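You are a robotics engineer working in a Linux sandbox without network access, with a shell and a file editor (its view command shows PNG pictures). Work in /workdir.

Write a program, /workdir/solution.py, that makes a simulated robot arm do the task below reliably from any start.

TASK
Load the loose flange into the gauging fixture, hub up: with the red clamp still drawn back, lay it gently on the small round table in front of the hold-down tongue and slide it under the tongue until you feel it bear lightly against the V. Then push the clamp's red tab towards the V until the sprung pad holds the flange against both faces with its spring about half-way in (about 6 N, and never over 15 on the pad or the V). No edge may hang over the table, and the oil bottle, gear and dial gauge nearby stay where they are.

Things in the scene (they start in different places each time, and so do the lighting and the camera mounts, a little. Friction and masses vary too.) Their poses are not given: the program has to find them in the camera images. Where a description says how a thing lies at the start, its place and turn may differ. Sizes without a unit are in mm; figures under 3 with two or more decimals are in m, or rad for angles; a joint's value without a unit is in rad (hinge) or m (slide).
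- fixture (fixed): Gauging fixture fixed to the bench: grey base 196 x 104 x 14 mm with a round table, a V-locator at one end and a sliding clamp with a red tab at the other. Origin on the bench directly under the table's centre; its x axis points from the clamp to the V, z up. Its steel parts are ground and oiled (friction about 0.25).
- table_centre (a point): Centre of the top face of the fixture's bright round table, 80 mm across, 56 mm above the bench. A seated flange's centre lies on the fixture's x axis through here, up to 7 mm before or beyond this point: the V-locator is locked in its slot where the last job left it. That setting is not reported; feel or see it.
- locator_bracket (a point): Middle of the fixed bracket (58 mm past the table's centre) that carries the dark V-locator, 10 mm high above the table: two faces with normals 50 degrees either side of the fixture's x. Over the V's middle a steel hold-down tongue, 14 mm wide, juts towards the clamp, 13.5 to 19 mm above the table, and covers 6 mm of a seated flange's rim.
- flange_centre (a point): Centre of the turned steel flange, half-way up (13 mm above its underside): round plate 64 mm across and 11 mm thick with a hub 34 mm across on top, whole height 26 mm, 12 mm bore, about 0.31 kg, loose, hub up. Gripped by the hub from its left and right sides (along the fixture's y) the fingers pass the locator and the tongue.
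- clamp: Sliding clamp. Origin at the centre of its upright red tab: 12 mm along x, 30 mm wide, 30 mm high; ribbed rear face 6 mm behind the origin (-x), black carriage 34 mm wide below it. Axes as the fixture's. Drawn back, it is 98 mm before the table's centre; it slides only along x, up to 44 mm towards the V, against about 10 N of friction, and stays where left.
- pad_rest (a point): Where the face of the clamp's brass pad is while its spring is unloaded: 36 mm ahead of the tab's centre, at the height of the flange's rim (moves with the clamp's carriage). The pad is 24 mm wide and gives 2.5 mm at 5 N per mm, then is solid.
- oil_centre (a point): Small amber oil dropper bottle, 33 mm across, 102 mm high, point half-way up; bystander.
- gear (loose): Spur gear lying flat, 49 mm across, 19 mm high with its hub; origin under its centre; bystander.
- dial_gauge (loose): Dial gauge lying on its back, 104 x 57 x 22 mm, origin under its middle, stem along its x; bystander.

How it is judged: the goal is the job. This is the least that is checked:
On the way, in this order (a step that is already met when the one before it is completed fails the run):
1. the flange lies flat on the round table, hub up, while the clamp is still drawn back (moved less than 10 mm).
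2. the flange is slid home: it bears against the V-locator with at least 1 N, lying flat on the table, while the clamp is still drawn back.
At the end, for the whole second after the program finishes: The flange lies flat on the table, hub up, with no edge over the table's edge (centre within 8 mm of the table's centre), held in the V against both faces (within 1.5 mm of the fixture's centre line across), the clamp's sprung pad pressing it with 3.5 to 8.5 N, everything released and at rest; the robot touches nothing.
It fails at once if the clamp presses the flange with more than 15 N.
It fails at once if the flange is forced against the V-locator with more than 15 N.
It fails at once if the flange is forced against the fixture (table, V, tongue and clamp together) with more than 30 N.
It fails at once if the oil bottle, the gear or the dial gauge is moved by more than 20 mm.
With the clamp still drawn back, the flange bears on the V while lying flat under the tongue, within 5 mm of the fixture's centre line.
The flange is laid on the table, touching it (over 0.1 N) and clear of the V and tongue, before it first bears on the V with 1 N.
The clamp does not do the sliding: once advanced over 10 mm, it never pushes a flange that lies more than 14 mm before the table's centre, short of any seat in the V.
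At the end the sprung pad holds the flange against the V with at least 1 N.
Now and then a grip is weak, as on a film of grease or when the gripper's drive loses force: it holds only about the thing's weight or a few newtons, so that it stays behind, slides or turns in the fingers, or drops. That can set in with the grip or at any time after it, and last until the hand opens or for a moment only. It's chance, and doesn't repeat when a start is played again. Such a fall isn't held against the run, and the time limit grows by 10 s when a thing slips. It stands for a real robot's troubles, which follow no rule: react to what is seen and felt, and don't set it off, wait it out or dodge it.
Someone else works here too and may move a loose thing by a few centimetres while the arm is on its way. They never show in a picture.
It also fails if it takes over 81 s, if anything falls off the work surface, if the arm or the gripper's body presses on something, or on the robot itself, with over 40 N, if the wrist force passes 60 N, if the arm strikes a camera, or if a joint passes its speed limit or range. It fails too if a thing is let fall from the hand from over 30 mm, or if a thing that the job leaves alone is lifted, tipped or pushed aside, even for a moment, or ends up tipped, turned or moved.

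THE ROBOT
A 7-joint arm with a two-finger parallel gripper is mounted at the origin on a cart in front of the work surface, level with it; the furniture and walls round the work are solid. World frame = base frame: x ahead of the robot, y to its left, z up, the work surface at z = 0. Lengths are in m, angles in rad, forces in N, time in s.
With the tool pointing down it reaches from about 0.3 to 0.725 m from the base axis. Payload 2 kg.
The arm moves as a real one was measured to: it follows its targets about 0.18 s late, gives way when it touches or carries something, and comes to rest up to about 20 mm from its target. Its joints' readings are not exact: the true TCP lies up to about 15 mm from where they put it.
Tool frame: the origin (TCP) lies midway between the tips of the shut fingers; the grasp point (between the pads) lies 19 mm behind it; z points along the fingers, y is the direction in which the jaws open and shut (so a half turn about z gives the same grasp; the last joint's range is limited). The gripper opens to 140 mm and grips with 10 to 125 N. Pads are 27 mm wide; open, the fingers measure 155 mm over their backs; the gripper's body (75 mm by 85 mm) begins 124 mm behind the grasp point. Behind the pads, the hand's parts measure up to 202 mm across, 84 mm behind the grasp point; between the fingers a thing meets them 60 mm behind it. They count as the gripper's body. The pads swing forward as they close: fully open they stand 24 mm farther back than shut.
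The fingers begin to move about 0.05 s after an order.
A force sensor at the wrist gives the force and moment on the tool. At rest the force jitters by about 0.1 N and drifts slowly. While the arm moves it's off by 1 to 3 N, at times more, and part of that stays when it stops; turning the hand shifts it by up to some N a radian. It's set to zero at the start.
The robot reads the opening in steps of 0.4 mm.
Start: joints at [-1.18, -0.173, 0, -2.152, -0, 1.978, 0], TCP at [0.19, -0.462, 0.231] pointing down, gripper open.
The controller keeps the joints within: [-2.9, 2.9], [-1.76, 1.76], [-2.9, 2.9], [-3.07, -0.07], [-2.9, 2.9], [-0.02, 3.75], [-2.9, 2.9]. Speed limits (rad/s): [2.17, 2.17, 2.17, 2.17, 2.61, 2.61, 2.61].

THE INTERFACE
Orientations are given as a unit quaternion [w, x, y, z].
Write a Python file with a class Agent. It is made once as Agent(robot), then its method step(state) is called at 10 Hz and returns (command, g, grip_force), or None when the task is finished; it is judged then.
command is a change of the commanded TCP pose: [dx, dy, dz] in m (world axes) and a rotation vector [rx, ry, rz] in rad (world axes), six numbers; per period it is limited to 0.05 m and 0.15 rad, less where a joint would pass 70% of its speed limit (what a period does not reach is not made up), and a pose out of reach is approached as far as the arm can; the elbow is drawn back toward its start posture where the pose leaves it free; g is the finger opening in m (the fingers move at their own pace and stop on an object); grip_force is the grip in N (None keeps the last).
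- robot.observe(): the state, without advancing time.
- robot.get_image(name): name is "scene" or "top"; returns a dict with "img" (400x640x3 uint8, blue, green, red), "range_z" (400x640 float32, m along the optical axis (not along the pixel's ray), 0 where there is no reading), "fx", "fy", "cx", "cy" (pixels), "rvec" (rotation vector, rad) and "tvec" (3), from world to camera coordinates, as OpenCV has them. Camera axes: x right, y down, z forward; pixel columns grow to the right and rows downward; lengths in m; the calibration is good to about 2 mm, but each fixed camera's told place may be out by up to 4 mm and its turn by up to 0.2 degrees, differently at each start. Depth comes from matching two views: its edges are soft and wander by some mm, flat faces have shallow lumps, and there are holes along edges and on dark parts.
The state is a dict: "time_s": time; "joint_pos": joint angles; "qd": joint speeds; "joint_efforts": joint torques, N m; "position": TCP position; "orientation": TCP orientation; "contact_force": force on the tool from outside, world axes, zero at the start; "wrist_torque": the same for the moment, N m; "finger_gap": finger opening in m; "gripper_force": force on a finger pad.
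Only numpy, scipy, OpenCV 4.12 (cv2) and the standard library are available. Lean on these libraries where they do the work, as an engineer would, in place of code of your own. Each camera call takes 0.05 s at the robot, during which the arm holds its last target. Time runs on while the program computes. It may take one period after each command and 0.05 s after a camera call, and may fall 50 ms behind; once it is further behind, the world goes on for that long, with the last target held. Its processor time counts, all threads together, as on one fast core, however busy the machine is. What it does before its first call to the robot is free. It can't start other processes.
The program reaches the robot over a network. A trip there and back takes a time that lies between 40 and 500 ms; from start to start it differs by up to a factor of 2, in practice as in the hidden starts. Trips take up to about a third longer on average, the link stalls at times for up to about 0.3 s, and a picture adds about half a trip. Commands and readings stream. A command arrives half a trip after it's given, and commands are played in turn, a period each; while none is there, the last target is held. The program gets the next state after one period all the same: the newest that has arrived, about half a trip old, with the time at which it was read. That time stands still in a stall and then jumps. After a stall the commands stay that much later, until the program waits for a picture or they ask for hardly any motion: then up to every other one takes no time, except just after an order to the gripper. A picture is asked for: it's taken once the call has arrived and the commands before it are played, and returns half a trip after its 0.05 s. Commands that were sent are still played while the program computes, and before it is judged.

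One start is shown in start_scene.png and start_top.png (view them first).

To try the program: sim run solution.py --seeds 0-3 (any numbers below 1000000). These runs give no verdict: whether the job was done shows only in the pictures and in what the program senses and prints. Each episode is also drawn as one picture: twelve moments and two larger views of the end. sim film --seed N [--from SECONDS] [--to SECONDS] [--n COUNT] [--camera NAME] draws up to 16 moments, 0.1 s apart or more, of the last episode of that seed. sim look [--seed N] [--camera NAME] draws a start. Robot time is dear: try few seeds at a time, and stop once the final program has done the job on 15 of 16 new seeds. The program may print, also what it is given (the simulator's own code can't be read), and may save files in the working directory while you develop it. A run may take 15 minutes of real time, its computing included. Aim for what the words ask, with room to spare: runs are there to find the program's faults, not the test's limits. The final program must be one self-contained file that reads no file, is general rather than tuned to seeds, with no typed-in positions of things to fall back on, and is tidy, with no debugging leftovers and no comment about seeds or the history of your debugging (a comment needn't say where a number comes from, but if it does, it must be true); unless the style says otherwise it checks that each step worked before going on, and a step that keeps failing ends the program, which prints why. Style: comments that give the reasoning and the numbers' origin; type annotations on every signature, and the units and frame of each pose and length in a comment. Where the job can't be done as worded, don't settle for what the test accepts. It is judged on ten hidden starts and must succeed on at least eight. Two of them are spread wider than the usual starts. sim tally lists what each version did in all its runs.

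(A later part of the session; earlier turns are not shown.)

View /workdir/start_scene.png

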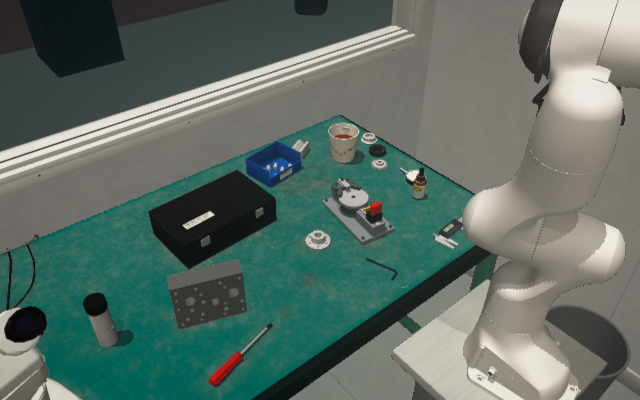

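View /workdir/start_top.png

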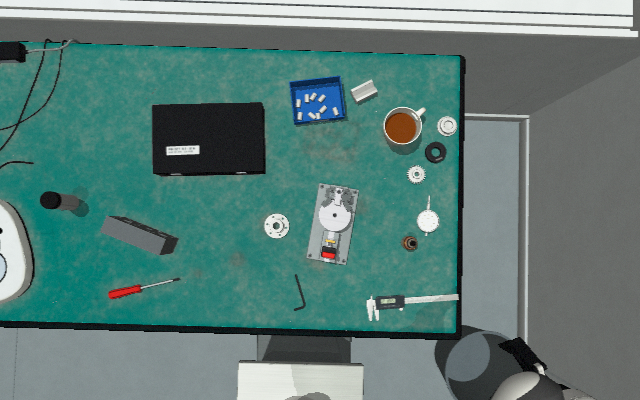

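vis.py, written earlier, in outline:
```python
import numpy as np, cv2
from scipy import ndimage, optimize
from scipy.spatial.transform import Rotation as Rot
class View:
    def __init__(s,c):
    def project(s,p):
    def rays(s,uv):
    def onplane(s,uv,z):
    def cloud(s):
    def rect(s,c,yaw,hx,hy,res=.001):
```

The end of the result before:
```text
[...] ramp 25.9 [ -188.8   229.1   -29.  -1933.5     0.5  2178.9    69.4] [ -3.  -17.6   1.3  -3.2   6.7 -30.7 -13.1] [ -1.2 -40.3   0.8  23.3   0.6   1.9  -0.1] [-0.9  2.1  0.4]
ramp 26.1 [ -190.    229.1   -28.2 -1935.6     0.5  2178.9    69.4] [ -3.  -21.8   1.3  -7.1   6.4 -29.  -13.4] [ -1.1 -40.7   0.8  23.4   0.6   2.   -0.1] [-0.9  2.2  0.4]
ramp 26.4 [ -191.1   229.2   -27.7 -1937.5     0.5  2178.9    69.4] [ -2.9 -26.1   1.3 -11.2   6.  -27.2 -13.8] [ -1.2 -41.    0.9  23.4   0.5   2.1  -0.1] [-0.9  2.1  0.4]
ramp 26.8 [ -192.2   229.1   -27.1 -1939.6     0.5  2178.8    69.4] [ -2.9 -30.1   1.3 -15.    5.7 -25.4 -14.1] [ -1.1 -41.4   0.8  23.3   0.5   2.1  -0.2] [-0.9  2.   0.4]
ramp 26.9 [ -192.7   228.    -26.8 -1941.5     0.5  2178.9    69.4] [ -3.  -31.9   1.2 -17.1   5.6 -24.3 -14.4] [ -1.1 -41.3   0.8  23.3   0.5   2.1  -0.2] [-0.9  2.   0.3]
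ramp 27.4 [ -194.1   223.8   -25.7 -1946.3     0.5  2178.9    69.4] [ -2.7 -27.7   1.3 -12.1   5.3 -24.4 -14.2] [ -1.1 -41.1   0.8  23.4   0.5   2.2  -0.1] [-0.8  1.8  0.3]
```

```bash
cd /workdir; cat > v5.py <<'E'
import pickle,glob
from vis import *
np.set_printoptions(linewidth=220,precision=1,suppress=True)
log,pics=pickle.load(open('data/q6.pkl','rb'))
W0=View(pics[0][0]).cloud()
row=[]
for t,s,st in pics[1:]:
    R=Rot.from_quat(st['orientation'],scalar_first=True);p=st['position']
    W=View(t).cloud();L=R.inv().apply((W-p).reshape(-1,3));r=np.hypot(L[:,0],L[:,1])
    b=np.hypot(*(W0[...,:2]-p[:2]).transpose(2,0,1))<.15
    print([round(1e3*np.nanmedian(L[(r>a)&(r<a+.01)&(L[:,2]<-.3),2]),1) for a in(0,.01,.02,.03,.04)],np.nanmedian(W0[...,2][b&(W0[...,2]<.012)])*1e3,p*1e3)
    v=View(s);u=v.project(p);x,y=u.astype(int);x0,y0=x-20,y-35
    im=cv2.resize(np.clip(v.img[y0:y0+50,x0:x0+40]*2.5,0,255).astype(np.uint8),None,fx=10,fy=10,interpolation=0)
    g=st['finger_gap']/2;back=.1*(np.cos(.049)-np.cos(np.arcsin(-.049+g/.1)))
    for sg in(1,-1):
        P=np.array([[a,sg*(g+b),-back-c] for a in(-.0135,.0135) for b in(0,.0075) for c in(0,.06)])
        uv=(v.project(p+R.apply(P))-[x0,y0]+.5)*10
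        cv2.polylines(im,[cv2.convexHull(uv.astype(np.int32))],True,(0,0,255))
    row.append(im)
row2=[]
for f in sorted(glob.glob('data/p*.pkl'))[:4]:
    d=pickle.load(open(f,'rb'));v=View(d['top0']);c,yaw,fl=rough(v);s=View(d['scene0'])
    R=Rot.from_euler('z',yaw)
    hole=s.project(c);x,y=hole.astype(int);w=s.img[y-4:y+5,x-5:x+6,1].astype(float);k=np.unravel_index(cv2.GaussianBlur(w,(0,0),.7).argmin(),w.shape)
    s.o=s.o+c-s.onplane([x-5+k[1],y-4+k[0]],.056)
    u=s.project(c+R.apply([-.08,0,.02]));x,y=u.astype(int);x0,y0=x-20,y-22
    im=cv2.resize(np.clip(s.img[y0:y0+50,x0:x0+40]*1.5,0,255).astype(np.uint8),None,fx=10,fy=10,interpolation=0)
    P=np.array([[-.098+a,b,z-.056] for a in(-.006,.006) for b in(-.015,.015) for z in(.075,.105)])
    cv2.polylines(im,[cv2.convexHull(((s.project(c+R.apply(P))-[x0,y0]+.5)*10).astype(np.int32))],True,(0,255,255));row2.append(im)
cv2.imwrite('t.png',np.vstack([np.hstack(row),np.hstack(row2)]))
E
python3 v5.py
```

View /workdir/t.png

```text
[np.float64(-427.2), np.float64(-427.3), np.float64(-425.8), np.float64(-420.3), np.float64(-404.5)] 3.5967391718467745 [492.8 103.   59. ]
[np.float64(-427.4), np.float64(-427.5), np.float64(-426.6), np.float64(-419.7), np.float64(-409.5)] 3.672299462942119 [493.8  33.7  41. ]
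[np.float64(-427.2), np.float64(-427.2), np.float64(-426.6), np.float64(-421.8), np.float64(-403.8)] 3.6644275135673254 [493.8  33.1   3.4]
[np.float64(-426.2), np.float64(-426.8), np.float64(-426.2), np.float64(-419.0), np.float64(-388.6)] 3.9411934868291976 [ 582.2 -133.6  126.9]
```

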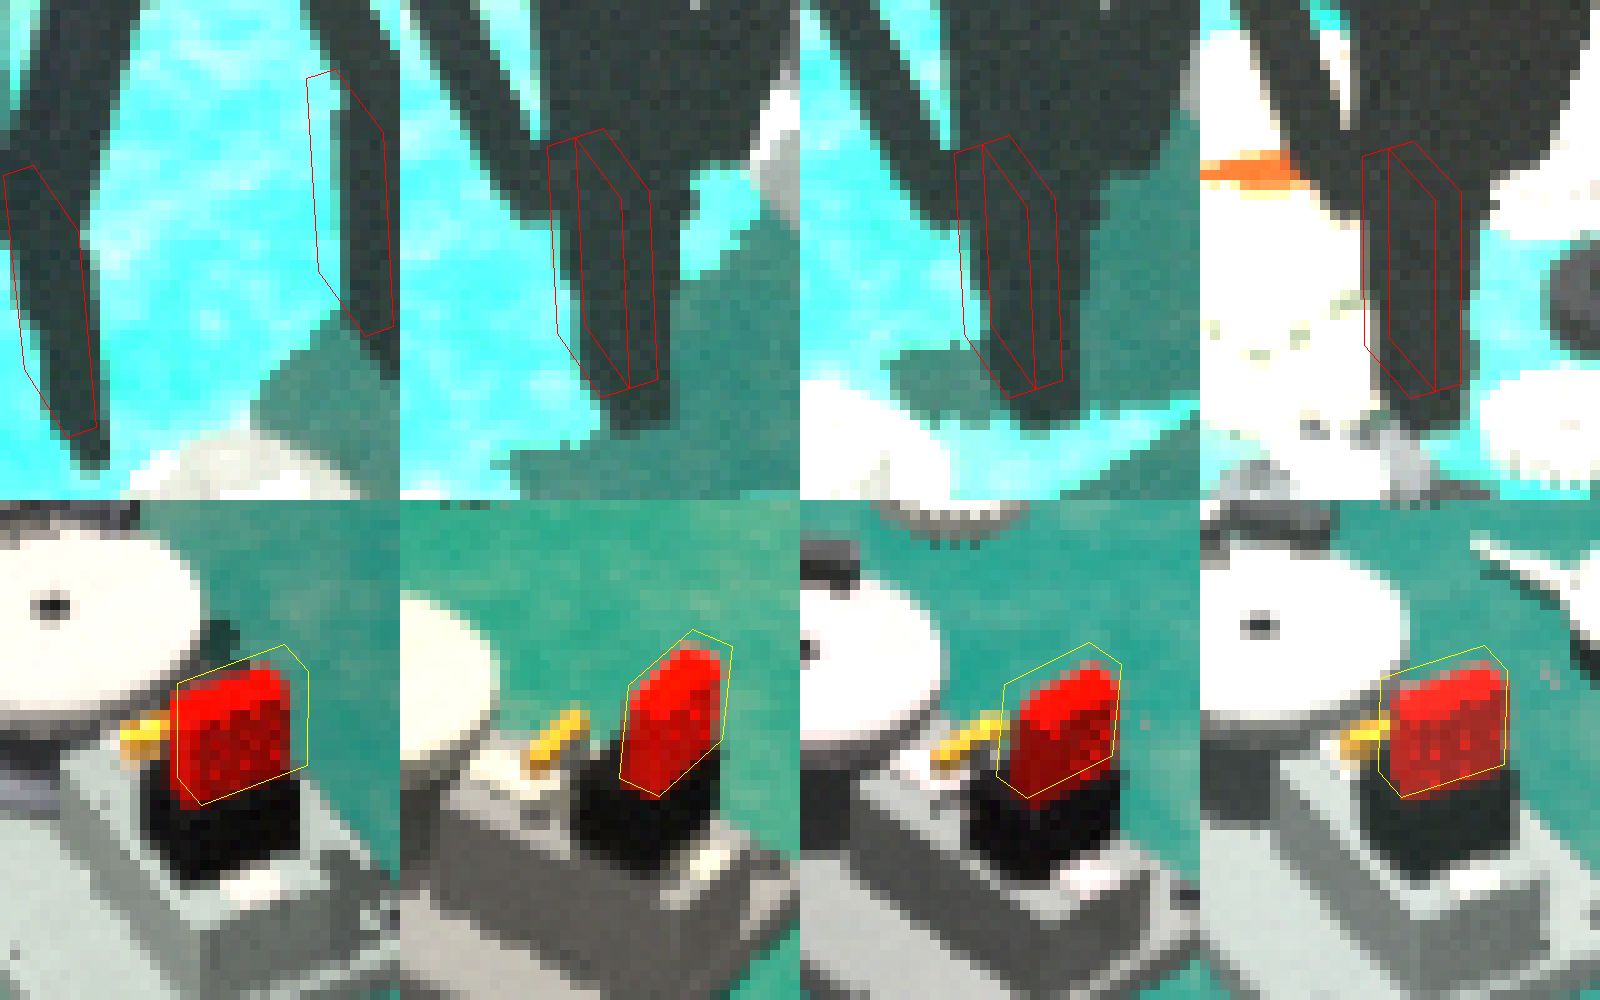

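```bash
cd /workdir; cat > solution.py <<'E'
"""Load the flange into the gauging fixture and clamp it.

Neither the joint readings nor the cameras' told places are good enough for this job, so
the hand and the flange are measured in the same pictures as the fixture, and every
contact (plate, table, V, pad) is found by force.

Units: m, rad, N, s, unless a comment says pixels. Frames: "world" is the robot's base
frame; "fixture" has its origin on the bench under the table's centre, x towards the V and
z up. Positions, forces and lengths are in the fixture frame unless marked otherwise.
A flange's position is the centre of its underside.
"""
from __future__ import annotations

from collections import deque
from typing import Any, Callable, Generator, Optional

import cv2
import numpy as np
from scipy.spatial.transform import Rotation
from scipy.special import comb

Array = np.ndarray
Outline = tuple[Array, Array]  # edge points and unit normals to the bright side, pixels
Steps = Generator[Array, None, Any]  # yields one six-number command (world) per period

PERIOD = 0.1  # s
X, Y, Z = np.eye(3)

# Sizes from the task description, m.
TABLE_Z = 0.056
PLATE_RADIUS, PLATE_TOP = 0.032, 0.011
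HUB_RADIUS, HUB_TOP = 0.017, 0.026
SEAT_RANGE = 0.007  # a seated flange lies within this of the table's centre
V_NORMAL = np.radians(50)  # rad, either side of x
TAB_X, TAB_HALF = -0.098, 0.006  # centre of the drawn-back tab; half its thickness
PAD_AHEAD = 0.036  # pad's face ahead of the tab's centre
FINGER_HALF = 0.0135  # half a finger's width, along x
STEEL_FRICTION = 0.25  # no unit
FLANGE_WEIGHT = 3.0  # N

# Sizes measured in the camera pictures, m.
TAB_TOP = 0.102
TABLE_HOLE_RADIUS = 0.0045  # the dark spot at the table's centre
BORE_MOUTH_RADIUS = 0.008  # the bore with its chamfer
WRIST_CAP = 0.427  # top of the wrist above the TCP, tool pointing down

# The plate clears the tongue below x = -13 mm whatever the V's setting, and the
# drawn-back pad above x = -30 mm: it is laid down midway.
LAY_X = -0.0215
CARRY_Z = TABLE_Z + 0.024  # underside; 13 mm over V and pad, and a short fall if it slips
HUB_GAP = 0.050  # clears the hub by 8 mm a side, yet the fingertips land on the plate
CARRY_GRIP, SLIDE_GRIP = 40.0, 12.0  # N; the light grip lets the plate stay flat
SEAT_FORCE = 3.5  # N along x; about 5.5 N summed over the two faces
PAD_FORCE = 6.0  # N, the spring half-way in

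# Measured on the arm: it answers in the readings about 0.45 s after a command and is about
# 1 N/mm stiff. Loops that close 15 % of an error per period are then just short of overshoot.
LOOP_DELAY = 0.45  # s
POSITION_GAIN = 0.15  # per period
FORCE_GAIN = 0.00015  # m per N per period
TURN_GAIN = 0.10  # per period
COLLISION = 20.0  # N; well over the sensor's error in fast moves (up to 7 N)
ATTEMPTS = 4


class Retry(Exception):
    """A step did not work, but the job can be taken up again from a fresh look."""


class Abort(Exception):
    """The job cannot go on."""


# ---------------------------------------------------------------------------- vision

class View:
    """One camera picture with the camera's pose; world frame until `rebase` is called."""

    def __init__(self, shot: dict[str, Any]) -> None:
        self.image = shot["img"].astype(np.float32)
        self.depth = shot["range_z"]
        self.focal = np.array([shot["fx"], shot["fy"]])  # pixels
        self.centre = np.array([shot["cx"], shot["cy"]])  # pixels
        self.axes = cv2.Rodrigues(np.asarray(shot["rvec"], float))[0]  # frame to camera
        self.eye = -self.axes.T @ np.ravel(shot["tvec"])  # m

    def rebase(self, origin: Array, turn: Array) -> View:
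        """Change to the frame with this origin (m) and rotation matrix, both in the world."""
        self.eye = turn.T @ (self.eye - origin)
        self.axes = self.axes @ turn
        return self

    def project(self, points: Array) -> Array:
        """Pixels of points (m, this view's frame)."""
        local = (points - self.eye) @ self.axes.T
        return local[..., :2] / local[..., 2:] * self.focal + self.centre

    def rays(self, pixels: Array) -> Array:
        """Directions through pixels, scaled to unit depth."""
        flat = (pixels - self.centre) / self.focal
        return np.concatenate([flat, np.ones_like(flat[..., :1])], axis=-1) @ self.axes

    def at_height(self, pixels: Array, z: float) -> Array:
        """Points (m) where the pixels' rays pass height z (m)."""
        rays = self.rays(pixels)
        return self.eye + rays * (z - self.eye[2]) / rays[..., 2:]

    def heights(self, pixels: Array) -> Array:
        """Measured height (m) at each pixel, NaN where there is no reading."""
        depth = sample(self.depth, pixels, cv2.INTER_NEAREST)
        return np.where(depth > 0, self.eye[2] + self.rays(pixels)[..., 2] * depth, np.nan)


def sample(image: Array, pixels: Array, method: int = cv2.INTER_LINEAR) -> Array:
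    """Image values at a two-dimensional array of pixels."""
    return cv2.remap(image, pixels.astype(np.float32), None, method)


def grid(centre: Array, reach: float, step: float) -> Array:
    """Level square of points (m) about a centre."""
    ticks = np.arange(-round(reach / step), round(reach / step) + 1) * step
    return centre + ticks[:, None, None] * X + ticks[None, :, None] * Y


def ring(centre: Array, radius: float, angles: Array) -> Array:
    """Points (m) on a level circle, at angles (rad) from x."""
    return centre + radius * (np.cos(angles)[..., None] * X + np.sin(angles)[..., None] * Y)


def edge(pixels: Array, inside: Array, bright_inside: bool) -> Outline:
    """Outline along a convex run of pixels that bounds the pixel `inside`."""
    normals = np.gradient(pixels, axis=0)[:, ::-1] * [1, -1]
    normals /= np.linalg.norm(normals, axis=1, keepdims=True)
    inward = np.sign(np.sum(normals * (inside - pixels), axis=1, keepdims=True))
    return pixels, normals * (inward if bright_inside else -inward)


def join(edges: list[Outline]) -> Outline:
    return np.vstack([e[0] for e in edges]), np.vstack([e[1] for e in edges])


def edge_contrast(image: Array, pixels: Array, normals: Array) -> Array:
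    """Mean step in brightness across each of several outlines, from -1 to 1.

    The step saturates at about 60 grey levels so that no single strong edge can outvote
    the rest. Masked (NaN) pixels count as no edge.
    """
    step = sample(image, pixels + normals) - sample(image, pixels - normals)
    return np.nan_to_num(np.tanh(step / 60)).mean(axis=-1)


def fit_outline(view: View, image: Array, model: Callable[[Array], Outline],
                guess: Array, reach: float) -> tuple[Array, float]:
    """Level position (m) within `reach` (m) of a guess where a model fits best; its contrast."""
    for half, step in ((reach, 0.0015), (0.002, 0.00025)):
        pixels, normals = model(guess)
        places = grid(guess, half, step).reshape(-1, 3)
        shifts = view.project(places) - view.project(guess)
        scores = edge_contrast(image, pixels + shifts[:, None], normals)
        guess = places[scores.argmax()]
    return guess, float(scores.max())


def find_table_hole(view: View, guess: Array) -> tuple[Array, float]:
    """The table's centre (m), within 20 mm of a guess, and how well it matches (0 to 1)."""
    step, spot, reach = 0.0005, 0.013, 0.020  # the spot's surround stays clear of the tongue
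    radii = np.linalg.norm(grid(np.zeros(3), spot, step), axis=-1)
    template = cv2.GaussianBlur((radii > TABLE_HOLE_RADIUS).astype(np.float32), (0, 0), 3)
    patch = sample(view.image[..., 1], view.project(grid(guess, reach + spot, step)))
    scores = cv2.matchTemplate(patch, template, cv2.TM_CCOEFF_NORMED)
    return grid(guess, reach, step).reshape(-1, 3)[scores.argmax()], float(scores.max())


def find_fixture(top: View) -> tuple[Array, float]:
    """Table's centre (m, world) and the fixture's heading (rad) from the top picture."""
    blue, green, red = cv2.split(top.image)
    is_red = (red > 2 * green) & (red > 2 * blue) & (red > 60)
    _, _, stats, blobs = cv2.connectedComponentsWithStats(is_red.astype(np.uint8))
    best_match, best = 0.6, None
    for blob in blobs[1:][stats[1:, cv2.CC_STAT_AREA] >= 20]:
        # A little below the top, as the blob includes whichever sides face the camera.
        tab = top.at_height(blob, TAB_TOP - 0.005)
        around = top.heights(top.project(grid(tab, 0.004, 0.002)))
        if np.mean(abs(around - TAB_TOP) < 0.025) < 0.3:
            continue  # red, but not at the tab's height
        # The table is the 80 mm disc at its own height, 98 mm from the tab.
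        centres = ring(tab * [1, 1, 0] + TABLE_Z * Z, -TAB_X, np.radians(np.arange(0, 360, 2)))
        disc = ring(np.zeros(3), 0.033, np.radians(np.arange(0, 360, 10)))
        level = abs(top.heights(top.project(centres[:, None] + disc)) - TABLE_Z) < 0.015
        centre, match = find_table_hole(top, centres[level.mean(axis=1).argmax()])
        along = (centre - tab)[:2]
        if match > best_match and abs(np.linalg.norm(along) + TAB_X) < 0.008:
            best_match, best = match, (centre, float(np.arctan2(along[1], along[0])))
    if best is None:
        raise Abort("no fixture with its clamp drawn back is in the top picture")
    return best


def find_seat(top: View) -> float:
    """Where along x (m) the V will seat the flange. Shadows can make this a little short."""
    faces = []
    for side in (1, -1):
        normal = np.array([np.cos(V_NORMAL), side * np.sin(V_NORMAL), 0])
        run = np.linspace(-0.008, 0.006, 10)[:, None] * side * np.cross(Z, normal)
        middle = (TABLE_Z + 0.005) * Z  # half-way up the 10 mm faces
        faces.append(edge(top.project(middle + PLATE_RADIUS * normal + run),
                          top.project(middle), True))
    pixels, normals = join(faces)
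    seats = np.linspace(-SEAT_RANGE, SEAT_RANGE, 57)
    shifts = top.project(middle + seats[:, None] * X) - top.project(middle)
    return float(seats[edge_contrast(top.image[..., 1], pixels + shifts[:, None], normals).argmax()])


def flange_outline(view: View, flange: Array, half_arc: float) -> Outline:
    """Edges of a hub-up flange at a position (m), its top faces being the brightest.

    The plate's and hub's rims are taken over `half_arc` (rad) either side of the camera.
    """
    facing = np.arctan2(*(view.eye - flange)[1::-1])
    circles = ((PLATE_RADIUS, PLATE_TOP, half_arc, 48, True),
               (HUB_RADIUS, HUB_TOP, np.radians(75), 14, True),
               (BORE_MOUTH_RADIUS, HUB_TOP, np.pi, 16, False))
    return join([edge(view.project(ring(flange + z * Z, radius,
                                        facing + np.linspace(-arc, arc, count))),
                      view.project(flange + z * Z), bright)
                 for radius, z, arc, count, bright in circles])


def find_flange_on_bench(top: View) -> Optional[Array]:
    """Position (m) of the flange anywhere on the bench in the top picture, if it is there."""
    red = top.image[..., 2]  # steel against the green mat is clearest in red
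    radius = PLATE_RADIUS * top.focal[0] / (top.eye[2] - PLATE_TOP)  # pixels
    half = int(1.4 * radius)
    radii = np.hypot(*np.mgrid[-half:half + 1, -half:half + 1]) / radius * PLATE_RADIUS
    template = ((radii < PLATE_RADIUS) & (radii > BORE_MOUTH_RADIUS)).astype(np.float32)
    scores = cv2.matchTemplate(red, template, cv2.TM_CCOEFF_NORMED)
    best_contrast, best = 0.5, None
    for _ in range(6):  # the gear, the dial and the like are round and bright too
        corner = cv2.minMaxLoc(scores)[3]
        cv2.circle(scores, corner, half, -1.0, cv2.FILLED)
        guess = top.at_height(np.add(corner, float(half)), PLATE_TOP) * [1, 1, 0]
        place, contrast = fit_outline(top, red, lambda p: flange_outline(top, p, np.pi),
                                      guess, 0.006)
        hub = top.heights(top.project(grid(place + HUB_TOP * Z, 0.012, 0.003)))
        if contrast > best_contrast and np.mean(abs(hub - 0.022) < 0.016) > 0.5:
            best_contrast, best = contrast, place
    return best


def find_flange_near(scene: View, guess: Array, reach: float) -> Optional[Array]:
    """Position (m) of a flat, hub-up flange at the guess's height, within `reach` (m) of it."""
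    red = scene.image[..., 2].copy()
    # The black fingers (about 25 grey levels) would lend the model false edges.
    black = (scene.image.max(axis=2) < 36).astype(np.uint8)
    red[cv2.dilate(black, np.ones((2, 2), np.uint8)) > 0] = np.nan
    place, contrast = fit_outline(
        scene, red, lambda p: flange_outline(scene, p, np.radians(110)), guess, reach)
    return place if contrast > 0.25 else None


def tip_setback(gap: float) -> float:
    """How far (m) the fingertips stand behind the TCP at an opening (m).

    Each rides on a 100 mm link; starting it at -0.049 rad gives the stated 24 mm when open.
    """
    return 0.1 * (np.cos(0.049) - np.cos(np.arcsin(gap / 0.2 - 0.049)))


def finger_outline(scene: View, tcp: Array, hand: Array, gap: float) -> Outline:
    """Silhouette of the fingers' last 40 mm for a TCP (m), tool rotation and opening (m)."""
    edges = []
    for side in (1, -1):
        # Tool frame. In the pictures a finger is 7 mm thick at the tip and 10 mm further up.
        corners = np.array([[x, side * (gap / 2 + y), -tip_setback(gap) - up]
                            for up, thick in ((0.0, 0.007), (0.040, 0.010))
                            for x in (-FINGER_HALF, FINGER_HALF) for y in (0, thick)])
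        pixels = scene.project(tcp + corners @ hand.T)
        hull = cv2.convexHull(pixels.astype(np.float32), returnPoints=False).ravel()
        for a, b in zip(hull, np.roll(hull, 1)):
            if min(a, b) < 4:  # the upper end runs on into the hand and has no edge
                count = 10 if max(a, b) >= 4 else 8
                edges.append(edge(np.linspace(pixels[a], pixels[b], count + 2)[1:-1],
                                  pixels.mean(axis=0), False))
    return join(edges)


# ---------------------------------------------------------------------------- the job

class Agent:
    """Runs the job as a generator that yields one command per period."""

    def __init__(self, robot: Any) -> None:
        self.robot = robot
        self.state: dict[str, Any] = {}
        self.forces: deque[Array] = deque(maxlen=4)  # latest raw readings, N, world
        self.zero = np.zeros(3)  # force reading with nothing touched, N, world
        self.gap, self.grip = HUB_GAP, CARRY_GRIP  # orders to the gripper, m and N
        self.carrying = False
        self.turn = np.eye(3)  # fixture axes in the world
        self.origins: dict[str, Array] = {}  # fixture origin as each camera has it, m, world
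        self.down = Rotation.identity()  # wanted tool orientation, world
        self.offset = np.zeros(3)  # true TCP minus the joints' reading, m
        self.aim = np.zeros(3)  # where the commands so far should bring the TCP, m
        self.depth_error = 0.0  # height the top camera measures for the bare bench, m
        self.seat = 0.0  # x of a seated flange as seen in the V, m
        self.job = self.run()

    def step(self, state: dict[str, Any]) -> Optional[tuple[Array, float, float]]:
        self.state = state
        self.forces.append(np.asarray(state["contact_force"], float))
        try:
            return next(self.job), self.gap, self.grip
        except StopIteration:
            return None
        except Abort as reason:
            print(f"Stopped at {state['time_s']:.1f} s: {reason}")
            return None

    # ---- sensing

    @property
    def tcp(self) -> Array:
        """Best estimate of the true TCP, m."""
        return self.turn.T @ (self.state["position"] - self.origins["top"]) + self.offset

    @property
    def orientation(self) -> Rotation:
        """Tool orientation, world."""
        return Rotation.from_quat(self.state["orientation"], scalar_first=True)

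    @property
    def force(self) -> Array:
        """Force on the tool since the last `tare`, N."""
        return self.turn.T @ (self.forces[-1] - self.zero)

    def tare(self) -> None:
        """The sensor's zero shifts with every move, so it is taken anew before each contact."""
        self.zero = np.mean(self.forces, axis=0)

    def look(self, camera: str) -> View:
        """A new picture, in the fixture frame."""
        return View(self.robot.get_image(camera)).rebase(self.origins[camera], self.turn)

    def survey(self) -> View:
        """Fix the fixture frame in both cameras; returns the top picture in that frame."""
        top, scene = View(self.robot.get_image("top")), View(self.robot.get_image("scene"))
        centre, heading = find_fixture(top)
        # Both cameras are tied to the table's centre, which cancels their mounting errors.
        scene_centre, match = find_table_hole(scene, centre)
        if match < 0.6:
            raise Abort("the scene camera does not see the fixture's table")
        self.origins = {"top": centre - TABLE_Z * Z, "scene": scene_centre - TABLE_Z * Z}
        self.turn = Rotation.from_euler("z", heading).as_matrix()
        # Jaws along the fixture's y; of the two such turns, the one in the wrist's mid-range.
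        self.down = Rotation.from_euler("xz", [np.pi, (heading + np.pi / 2) % np.pi - np.pi / 2])
        top.rebase(self.origins["top"], self.turn)
        self.seat = find_seat(top)
        bench = top.heights(top.project(grid(np.zeros(3), 0.2, 0.005)))
        self.depth_error = float(np.median(bench[abs(bench) < 0.012]))
        return top

    def locate_hand(self) -> View:
        """Measure the joints' error here, with the arm at rest; returns the scene picture.

        The top camera gives the height, from the flat cap of the wrist; at that height the
        fingers' silhouette in the scene camera gives x and y.
        """
        top, scene = self.look("top"), self.look("scene")
        self.state = self.robot.observe()
        hand = self.turn.T @ self.orientation.as_matrix()
        cap = self.tcp - WRIST_CAP * hand[:, 2]
        heights = top.heights(top.project(grid(cap, 0.014, 0.002))) - self.depth_error - cap[2]
        heights = heights[abs(heights) < 0.025]
        if heights.size < 20:
            raise Retry("the wrist is not where the top camera should see it")
        found, contrast = fit_outline(
            scene, scene.image[..., 1],
            lambda p: finger_outline(scene, p, hand, self.state["finger_gap"]),
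            self.tcp + np.median(heights) * Z, 0.027)
        if contrast < 0.2:
            raise Retry("the fingers are not where the scene camera should see them")
        self.offset = self.offset + found - self.tcp
        self.aim = self.tcp
        return scene

    # ---- motion

    def advance(self, shift: Array, turn: Optional[Array] = None) -> Steps:
        """One period: shift the target (m) and turn it (rad, world), or else keep it upright."""
        if turn is None:
            turn = TURN_GAIN * (self.down * self.orientation.inv()).as_rotvec()
        yield np.concatenate([self.turn @ shift, turn])
        if self.carrying and self.state["finger_gap"] < 2 * HUB_RADIUS - 0.005:
            raise Retry("the flange slipped out of the fingers")

    def pause(self, seconds: float) -> Steps:
        for _ in range(round(seconds / PERIOD)):
            yield from self.advance(np.zeros(3), np.zeros(3))

    def glide(self, *points: Array, align: bool = False) -> Steps:
        """Free move along a Bezier curve from the present aim by control points (m) to the last.

        With `align` the tool turns to its working orientation on the way.
        """
        control = np.array([self.aim, *points])
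        length = np.linalg.norm(np.diff(control, axis=0), axis=1).sum()
        count = int((0.6 + length / 0.35) / PERIOD)  # under half the joints' speed limits
        share = (1 - np.cos(np.linspace(0, np.pi, count + 1)))[:, None] / 2
        k = np.arange(len(control))
        path = comb(k[-1], k) * share ** k * (1 - share) ** k[::-1] @ control
        turn = (self.down * self.orientation.inv()).as_rotvec() if align else np.zeros(3)
        start = self.force
        for shift, part in zip(np.diff(path, axis=0), np.diff(share, axis=0)):
            self.aim = self.aim + shift
            yield from self.advance(shift, turn * part)
            if np.linalg.norm(self.force - start) > COLLISION:
                yield from self.advance(self.tcp - self.aim)
                raise Abort("the hand ran into something")

    def settle(self, tolerance: float) -> Steps:
        """Work off the error that joint friction leaves, to a tolerance (m), and come to rest."""
        yield from self.pause(LOOP_DELAY + PERIOD)
        for _ in range(30):
            error = self.aim - self.tcp
            if abs(error).max() < tolerance:
                break
            yield from self.advance(POSITION_GAIN * error)
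        yield from self.pause(0.3)

    def steer(self, line: Array, axes: Array) -> Array:
        """Shift (m) for one period that draws the TCP to a point (m) along the marked axes."""
        return POSITION_GAIN * (line - self.tcp) * axes

    def touch_down(self, point: Array, speed: float) -> Steps:
        """Lower the TCP until it is stopped near a point (m), at last at `speed` (m/s)."""
        self.tare()
        while self.force[2] < 2.0:  # N, five times the jitter at these speeds
            left = self.tcp[2] - point[2]
            if left < -0.008:
                raise Retry("nothing was felt where the hand should have been stopped")
            # Slows in good time: the arm runs on for the loop's delay.
            rate = np.clip((left - 0.004) / (2 * LOOP_DELAY), speed, 0.020)
            yield from self.advance(self.steer(point, X + Y) - rate * PERIOD * Z)
        self.aim = self.tcp

    def move_fingers(self, gap: float, grip: float) -> Steps:
        """Order an opening (m) and a grip (N), and wait until the fingers stand still."""
        self.gap, self.grip = gap, grip
        yield from self.pause(0.4)
        for _ in range(20):
            before = self.state["finger_gap"], self.state["time_s"]
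            yield from self.pause(PERIOD)
            if self.state["time_s"] > before[1] and abs(self.state["finger_gap"] - before[0]) < 3e-4:
                return

    # ---- steps of the job

    def close_on_hub(self, grip: float) -> Steps:
        """Grip the hub with a force (N) and check by the opening that it is held."""
        yield from self.move_fingers(0.0, grip)
        if abs(self.state["finger_gap"] - 2 * HUB_RADIUS) > 0.003:
            raise Retry(f"the fingers shut to {1000 * self.state['finger_gap']:.0f} mm, not on the hub")

    def straddle(self, flange: Array, *via: Array) -> Steps:
        """Bring the open fingers round the hub of a flange (m); returns where it then is (m)."""
        self.gap = HUB_GAP
        for _ in range(ATTEMPTS):
            # 24 mm over the hub allows for the joints' error before it has been measured.
            yield from self.glide(*via, flange + (HUB_TOP + 0.024) * Z, align=bool(via))
            via = ()
            yield from self.settle(0.006)
            # Someone may have moved it while the arm was on its way.
            seen = find_flange_near(self.locate_hand(), flange, 0.07 if flange[2] == 0 else 0.01)
            if seen is None:
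                raise Retry("the flange is no longer where it was")
            flange = seen
            if np.linalg.norm((flange - self.tcp)[:2]) < 0.020:
                break
        # The fingertips are set down on the plate, which gives the deepest grip on the hub.
        on_plate = flange + (PLATE_TOP - tip_setback(HUB_GAP)) * Z
        yield from self.glide(flange + (HUB_TOP + 0.006) * Z)
        yield from self.settle(0.003)
        yield from self.touch_down(on_plate, 0.008)
        if self.tcp[2] > on_plate[2] + 0.006:
            raise Retry("the fingers came down on top of something")
        # Back off just clear: the tips swing 1.3 mm forward as they close.
        for _ in range(20):
            yield from self.advance(0.0007 * Z)
            if self.force[2] < 1.0:
                break
        seen = find_flange_near(self.look("scene"), flange, 0.012)
        yield from self.pause(0.2)
        self.aim = self.tcp
        if seen is None or abs(seen[0] - self.tcp[0]) > 0.006:
            raise Retry("the hub is not squarely between the fingers")
        return seen

    def fetch(self, flange: Array) -> Steps:
        """Take the flange (m) from the bench and lay it on the table before the tongue."""
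        above = np.array([flange[0], flange[1], self.aim[2]])
        flange = yield from self.straddle(flange, above)
        yield from self.close_on_hub(CARRY_GRIP)
        self.carrying = True
        hold = (self.tcp - flange) * (X + Z)  # TCP from the flange, m; the jaws centre it in y
        self.aim = self.tcp
        yield from self.glide(self.aim + (CARRY_Z + 0.005) * Z)
        # In from the side, between the clamp and the locator.
        hover = np.array([LAY_X, 0, CARRY_Z]) + hold
        yield from self.glide(hover + self.aim[1] / 2 * Y, hover)
        yield from self.settle(0.005)
        self.locate_hand()
        self.aim = hover
        yield from self.settle(0.003)
        yield from self.touch_down(hover + (TABLE_Z - CARRY_Z) * Z, 0.005)
        yield from self.pause(0.3)
        self.carrying = False

    def find_on_table(self) -> Optional[Array]:
        """Position (m) of the flange if it lies flat on the table."""
        return find_flange_near(self.look("scene"), np.array([LAY_X / 2, 0, TABLE_Z]), 0.024)

    def slide_home(self, flange: Array) -> Steps:
        """Slide the flange (m), with the fingers round its hub, until it bears on the V."""
        self.tare()
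        yield from self.close_on_hub(SLIDE_GRIP)
        hold = self.tcp[0] - flange[0]  # m
        bearing = 0
        for _ in range(150):
            force, x = self.force, self.tcp[0] - hold
            # What the V pushes back with, once the table's friction is taken off.
            resistance = -force[0] - STEEL_FRICTION * max(FLANGE_WEIGHT + force[2], 0)
            bearing = bearing + 1 if resistance > SEAT_FORCE - 1.5 else 0
            if bearing >= 8:
                break
            if x > self.seat + 0.008:
                raise Retry("the fingers slid along the hub instead of feeling the V")
            speed = 0.008 if x < self.seat - 0.009 else 0.004  # m/s
            shift = min(speed * PERIOD, FORCE_GAIN * (SEAT_FORCE - resistance)) * X
            # Along the centre line, until the V's faces take over the guiding.
            shift += FORCE_GAIN * force[1] * Y if bearing else self.steer(np.zeros(3), Y)
            # Leaning on it with 1.5 N keeps the plate down, clear of the tongue.
            shift += FORCE_GAIN * (force[2] - 1.5) * Z
            yield from self.advance(shift)
        else:
            raise Retry("the flange never bore steadily on the V")
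        # Take the load off, so that the hand does not spring forward when it lets go.
        yield from self.advance(-0.003 * X)

    def let_go(self) -> Steps:
        """Open and lift the hand until the fingertips would clear the tab."""
        self.carrying = False
        yield from self.move_fingers(HUB_GAP, self.grip)
        self.aim = self.tcp
        yield from self.glide(np.array([self.aim[0], self.aim[1], max(self.aim[2], TAB_TOP + 0.03)]))

    def load(self, top: View) -> Steps:
        """Get the flange seated in the V, from wherever it is; returns its position (m)."""
        home = self.aim  # the arm hides nothing from the top camera there
        on_table = None
        for attempt in range(ATTEMPTS):
            try:
                if on_table is None:
                    if attempt:
                        yield from self.glide(np.array([self.aim[0], self.aim[1], home[2]]), home)
                        yield from self.pause(0.3)
                        top = self.look("top")
                    flange = find_flange_on_bench(top)
                    if flange is None:
                        raise Abort("no flange lies hub up on the bench or flat on the table")
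                    yield from self.fetch(flange)
                    # Let go for a moment: it settles flat whatever its tilt in the fingers was.
                    yield from self.move_fingers(HUB_GAP - 0.006, CARRY_GRIP)
                    flange = self.find_on_table()
                    yield from self.pause(0.3)
                    if flange is None or abs(flange[0] - self.tcp[0]) > 0.006:
                        raise Retry("the flange does not lie flat between the fingers")
                else:
                    flange = yield from self.straddle(on_table)
                yield from self.slide_home(flange)
                yield from self.let_go()
                flange = self.find_on_table()
                if flange is None or flange[0] < self.seat - 0.004 or abs(flange[1]) > 0.004:
                    raise Retry("the flange is not seen seated in the V")
                return flange
            except Retry as reason:
                print(f"At {self.state['time_s']:.1f} s: {reason}")
                yield from self.let_go()
                on_table = self.find_on_table()
        raise Abort(f"the flange was not seated in {ATTEMPTS} attempts")

    def clamp(self, flange: Array) -> Steps:
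        """Push the tab with shut fingers until the pad presses on the seated flange (m)."""
        self.gap, self.grip = 0.0, CARRY_GRIP
        behind = -TAB_HALF - FINGER_HALF  # TCP from the tab's centre while pushing, m
        start = np.array([TAB_X + behind - 0.012, 0, TAB_TOP - 0.018])
        meets = flange[0] - PLATE_RADIUS - PAD_AHEAD + behind  # TCP's x as the pad arrives, m
        yield from self.glide(start * (X + Y) + self.aim[2] * Z)
        yield from self.settle(0.005)
        yield from self.glide(start)
        yield from self.settle(0.004)
        self.tare()
        # The slide's friction is not known well enough, so it is measured on the way and the
        # pad's force is what comes on top of it.
        sliding: list[float] = []  # N
        pressing = 0.0  # N
        for _ in range(250):
            push, x = -self.force[0], self.tcp[0]
            if x > TAB_X + behind + 0.008 and push > 3 and (x < meets - 0.003 or not sliding):
                sliding.append(push)
            if sliding:
                pressing = push - float(np.median(sliding[-12:]))
            if pressing > PAD_FORCE - 0.9 or push > 25 or x > meets + 0.008:
                break
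            speed = 0.009 if x < meets - 0.012 else 0.004 if pressing < 2.5 else 0.002  # m/s
            yield from self.advance(speed * PERIOD * X + self.steer(start, Y + Z))
        stopped = self.tcp[0]
        yield from self.glide_off()
        if not PAD_FORCE - 2 < pressing < PAD_FORCE + 2 or abs(stopped - meets) > 0.007:
            raise Abort(f"the clamp stopped {1000 * (stopped - meets):.0f} mm past where the pad "
                        f"should meet the flange, pressing with {pressing:.1f} N")

    def glide_off(self) -> Steps:
        """Draw back from the tab, then rise. The target leads the loaded hand by about 20 mm."""
        for _ in range(5):
            yield from self.advance(-0.008 * X, np.zeros(3))
        yield from self.pause(0.4)
        self.aim = self.tcp
        yield from self.glide(self.aim + 0.06 * Z)
        yield from self.pause(0.4)

    def run(self) -> Steps:
        top = self.survey()
        self.aim = self.tcp
        flange = yield from self.load(top)
        yield from self.clamp(flange)
        flange = self.find_on_table()
        if flange is None or abs(flange[0]) > SEAT_RANGE + 0.002 or abs(flange[1]) > 0.003:
            raise Abort("after clamping, the flange is not seen seated in the V")
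        print(f"Flange seated and clamped after {self.state['time_s']:.1f} s.")
E
cat > devtail.py <<'E'

import pickle,os,sys
_A=Agent
EV=[]
_fo=fit_outline
def fit_outline(view,image,model,guess,reach):
    r=_fo(view,image,model,guess,reach)
    if reach>.007: EV.append((sys._getframe(1).f_code.co_name,len(PICS)-1,guess,r[0],r[1],model(r[0])[0]))
    return r
PICS=[]
class Rb:
    def __init__(s,r): s.r=r
    def observe(s): return s.r.observe()
    def get_image(s,n):
        d=s.r.get_image(n);PICS.append((n,d,s.r.observe()));return d
class Agent(_A):
    def __init__(s,r): super().__init__(Rb(r));s.log=[]
    def step(s,st):
        try: o=super().step(st)
        except Exception:
            import traceback;traceback.print_exc();o=None
        g=s.job;names=[]
        while g is not None and g.gi_frame is not None: names.append(g.gi_code.co_name);g=g.gi_yieldfrom
        if s.origins: s.log.append(dict(tag='/'.join(n for n in names[1:] if n not in('advance','load')),st=st,tcp=s.tcp,f=s.force,off=s.offset,cmd=None if o is None else np.r_[s.turn.T@o[0][:3],o[0][3:]],tilt=s.turn.T@(s.orientation*s.down.inv()).as_rotvec(degrees=True),aim=s.aim))
        if o is None:
            for n in('scene','top'): s.robot.get_image(n)
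            name='data/r_%d_%d.pkl'%(len(os.listdir('data')),os.getpid());print(name,'seat %.1f'%(s.seat*1e3))
            pickle.dump(dict(log=s.log,pics=PICS,ev=EV,origins=s.origins,turn=s.turn,seat=s.seat,de=s.depth_error),open(name,'wb'))
        return o
E
cat > off.py <<'E'
import pickle,glob,time,numpy as np,solution as S
np.set_printoptions(precision=1,suppress=True)
for f in sorted(glob.glob('data/p*.pkl')):
  d=pickle.load(open(f,'rb'))
  for k in '01':
    class R:
        def get_image(s,n): return d[n+k]
    a=S.Agent(R());t=time.time();top=a.survey();fl=S.find_flange_on_bench(top);t1=time.time();sc=a.look('scene');f2=S.find_flange_near(sc,fl,.07);t2=time.time()
    print(a.origins['top']*1e3,(a.origins['scene']-a.origins['top'])*1e3,'%.1f'%np.degrees(np.arctan2(a.turn[1,0],a.turn[0,0])),'seat %.1f de %.1f'%(a.seat*1e3,a.depth_error*1e3),fl*1e3,(f2-fl)*1e3,a.find_on_table(),'%.2f %.2f'%(t1-t,t2-t1))
E
python3 off.py
```

```text
[595.1   4.8   0. ] [-8.5  7.   0. ] -11.3 seat -1.7 de -0.5 [-133.6  168.9    0. ] [-1.8 -0.5  0. ] [-0.   0.   0.1] 0.06 0.16
[595.1   4.8   0. ] [-8.5  7.   0. ] -11.3 seat -1.7 de -0.5 [-133.6  168.9    0. ] [-1.8 -0.5  0. ] [-0.   0.   0.1] 0.03 0.05
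[ 553.6 -115.4    0. ] [2. 0. 0.] 12.1 seat -5.0 de 0.1 [-18.8 290.5   0. ] [-1.  -1.5  0. ] [-0.   0.   0.1] 0.05 0.05
[ 553.3 -115.2    0. ] [2. 0. 0.] 12.2 seat -4.5 de 0.1 [-17.8 290.3   0. ] [-1.  -1.5  0. ] [-0.   0.   0.1] 0.04 0.04
[ 585.7 -120.     0. ] [5.  1.5 0. ] 1.8 seat -5.8 de 2.1 [-115.4  364.1    0. ] [-3.  2.  0.] [-0.   0.   0.1] 0.04 0.05
[ 585.6 -120.1    0. ] [5.5 1.5 0. ] 1.7 seat -5.8 de 2.3 [-115.7  364.     0. ] [-3.5  2.   0. ] [-0.   0.   0.1] 0.04 0.05
[ 583.3 -128.1    0. ] [-11.   1.   0.] -14.4 seat 2.8 de 3.8 [-141.4  203.6    0. ] [-0.5 -1.   0. ] [-0.   0.   0.1] 0.04 0.06
[ 583.3 -128.3    0. ] [-11.   1.   0.] -14.5 seat 2.8 de 3.9 [-141.8  203.6    0. ] [-0.5 -1.   0. ] [-0.   0.   0.1] 0.04 0.06
[586.2 -44.1   0. ] [5.5 0.  0. ] -6.5 seat -7.0 de -0.0 [-223.6  287.5    0. ] [-3.3  1.   0. ] [-0.   0.   0.1] 0.04 0.05
[586.2 -44.1   0. ] [5.5 0.  0. ] -6.5 seat -7.0 de -0.0 [-223.6  287.5    0. ] [-3.3  1.   0. ] [-0.   0.   0.1] 0.04 0.06
[ 585.1 -125.2    0. ] [ 5.5 -1.   0. ] -12.6 seat 0.7 de -1.3 [-263.3  292.1    0. ] [-4.  0.  0.] [-0.   0.   0.1] 0.04 0.05
[ 585.3 -125.     0. ] [ 5.5 -1.5  0. ] -12.5 seat 0.5 de -1.6 [-262.9  292.4    0. ] [-4.3  0.5  0. ] [-0.   0.   0.1] 0.04 0.07
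```

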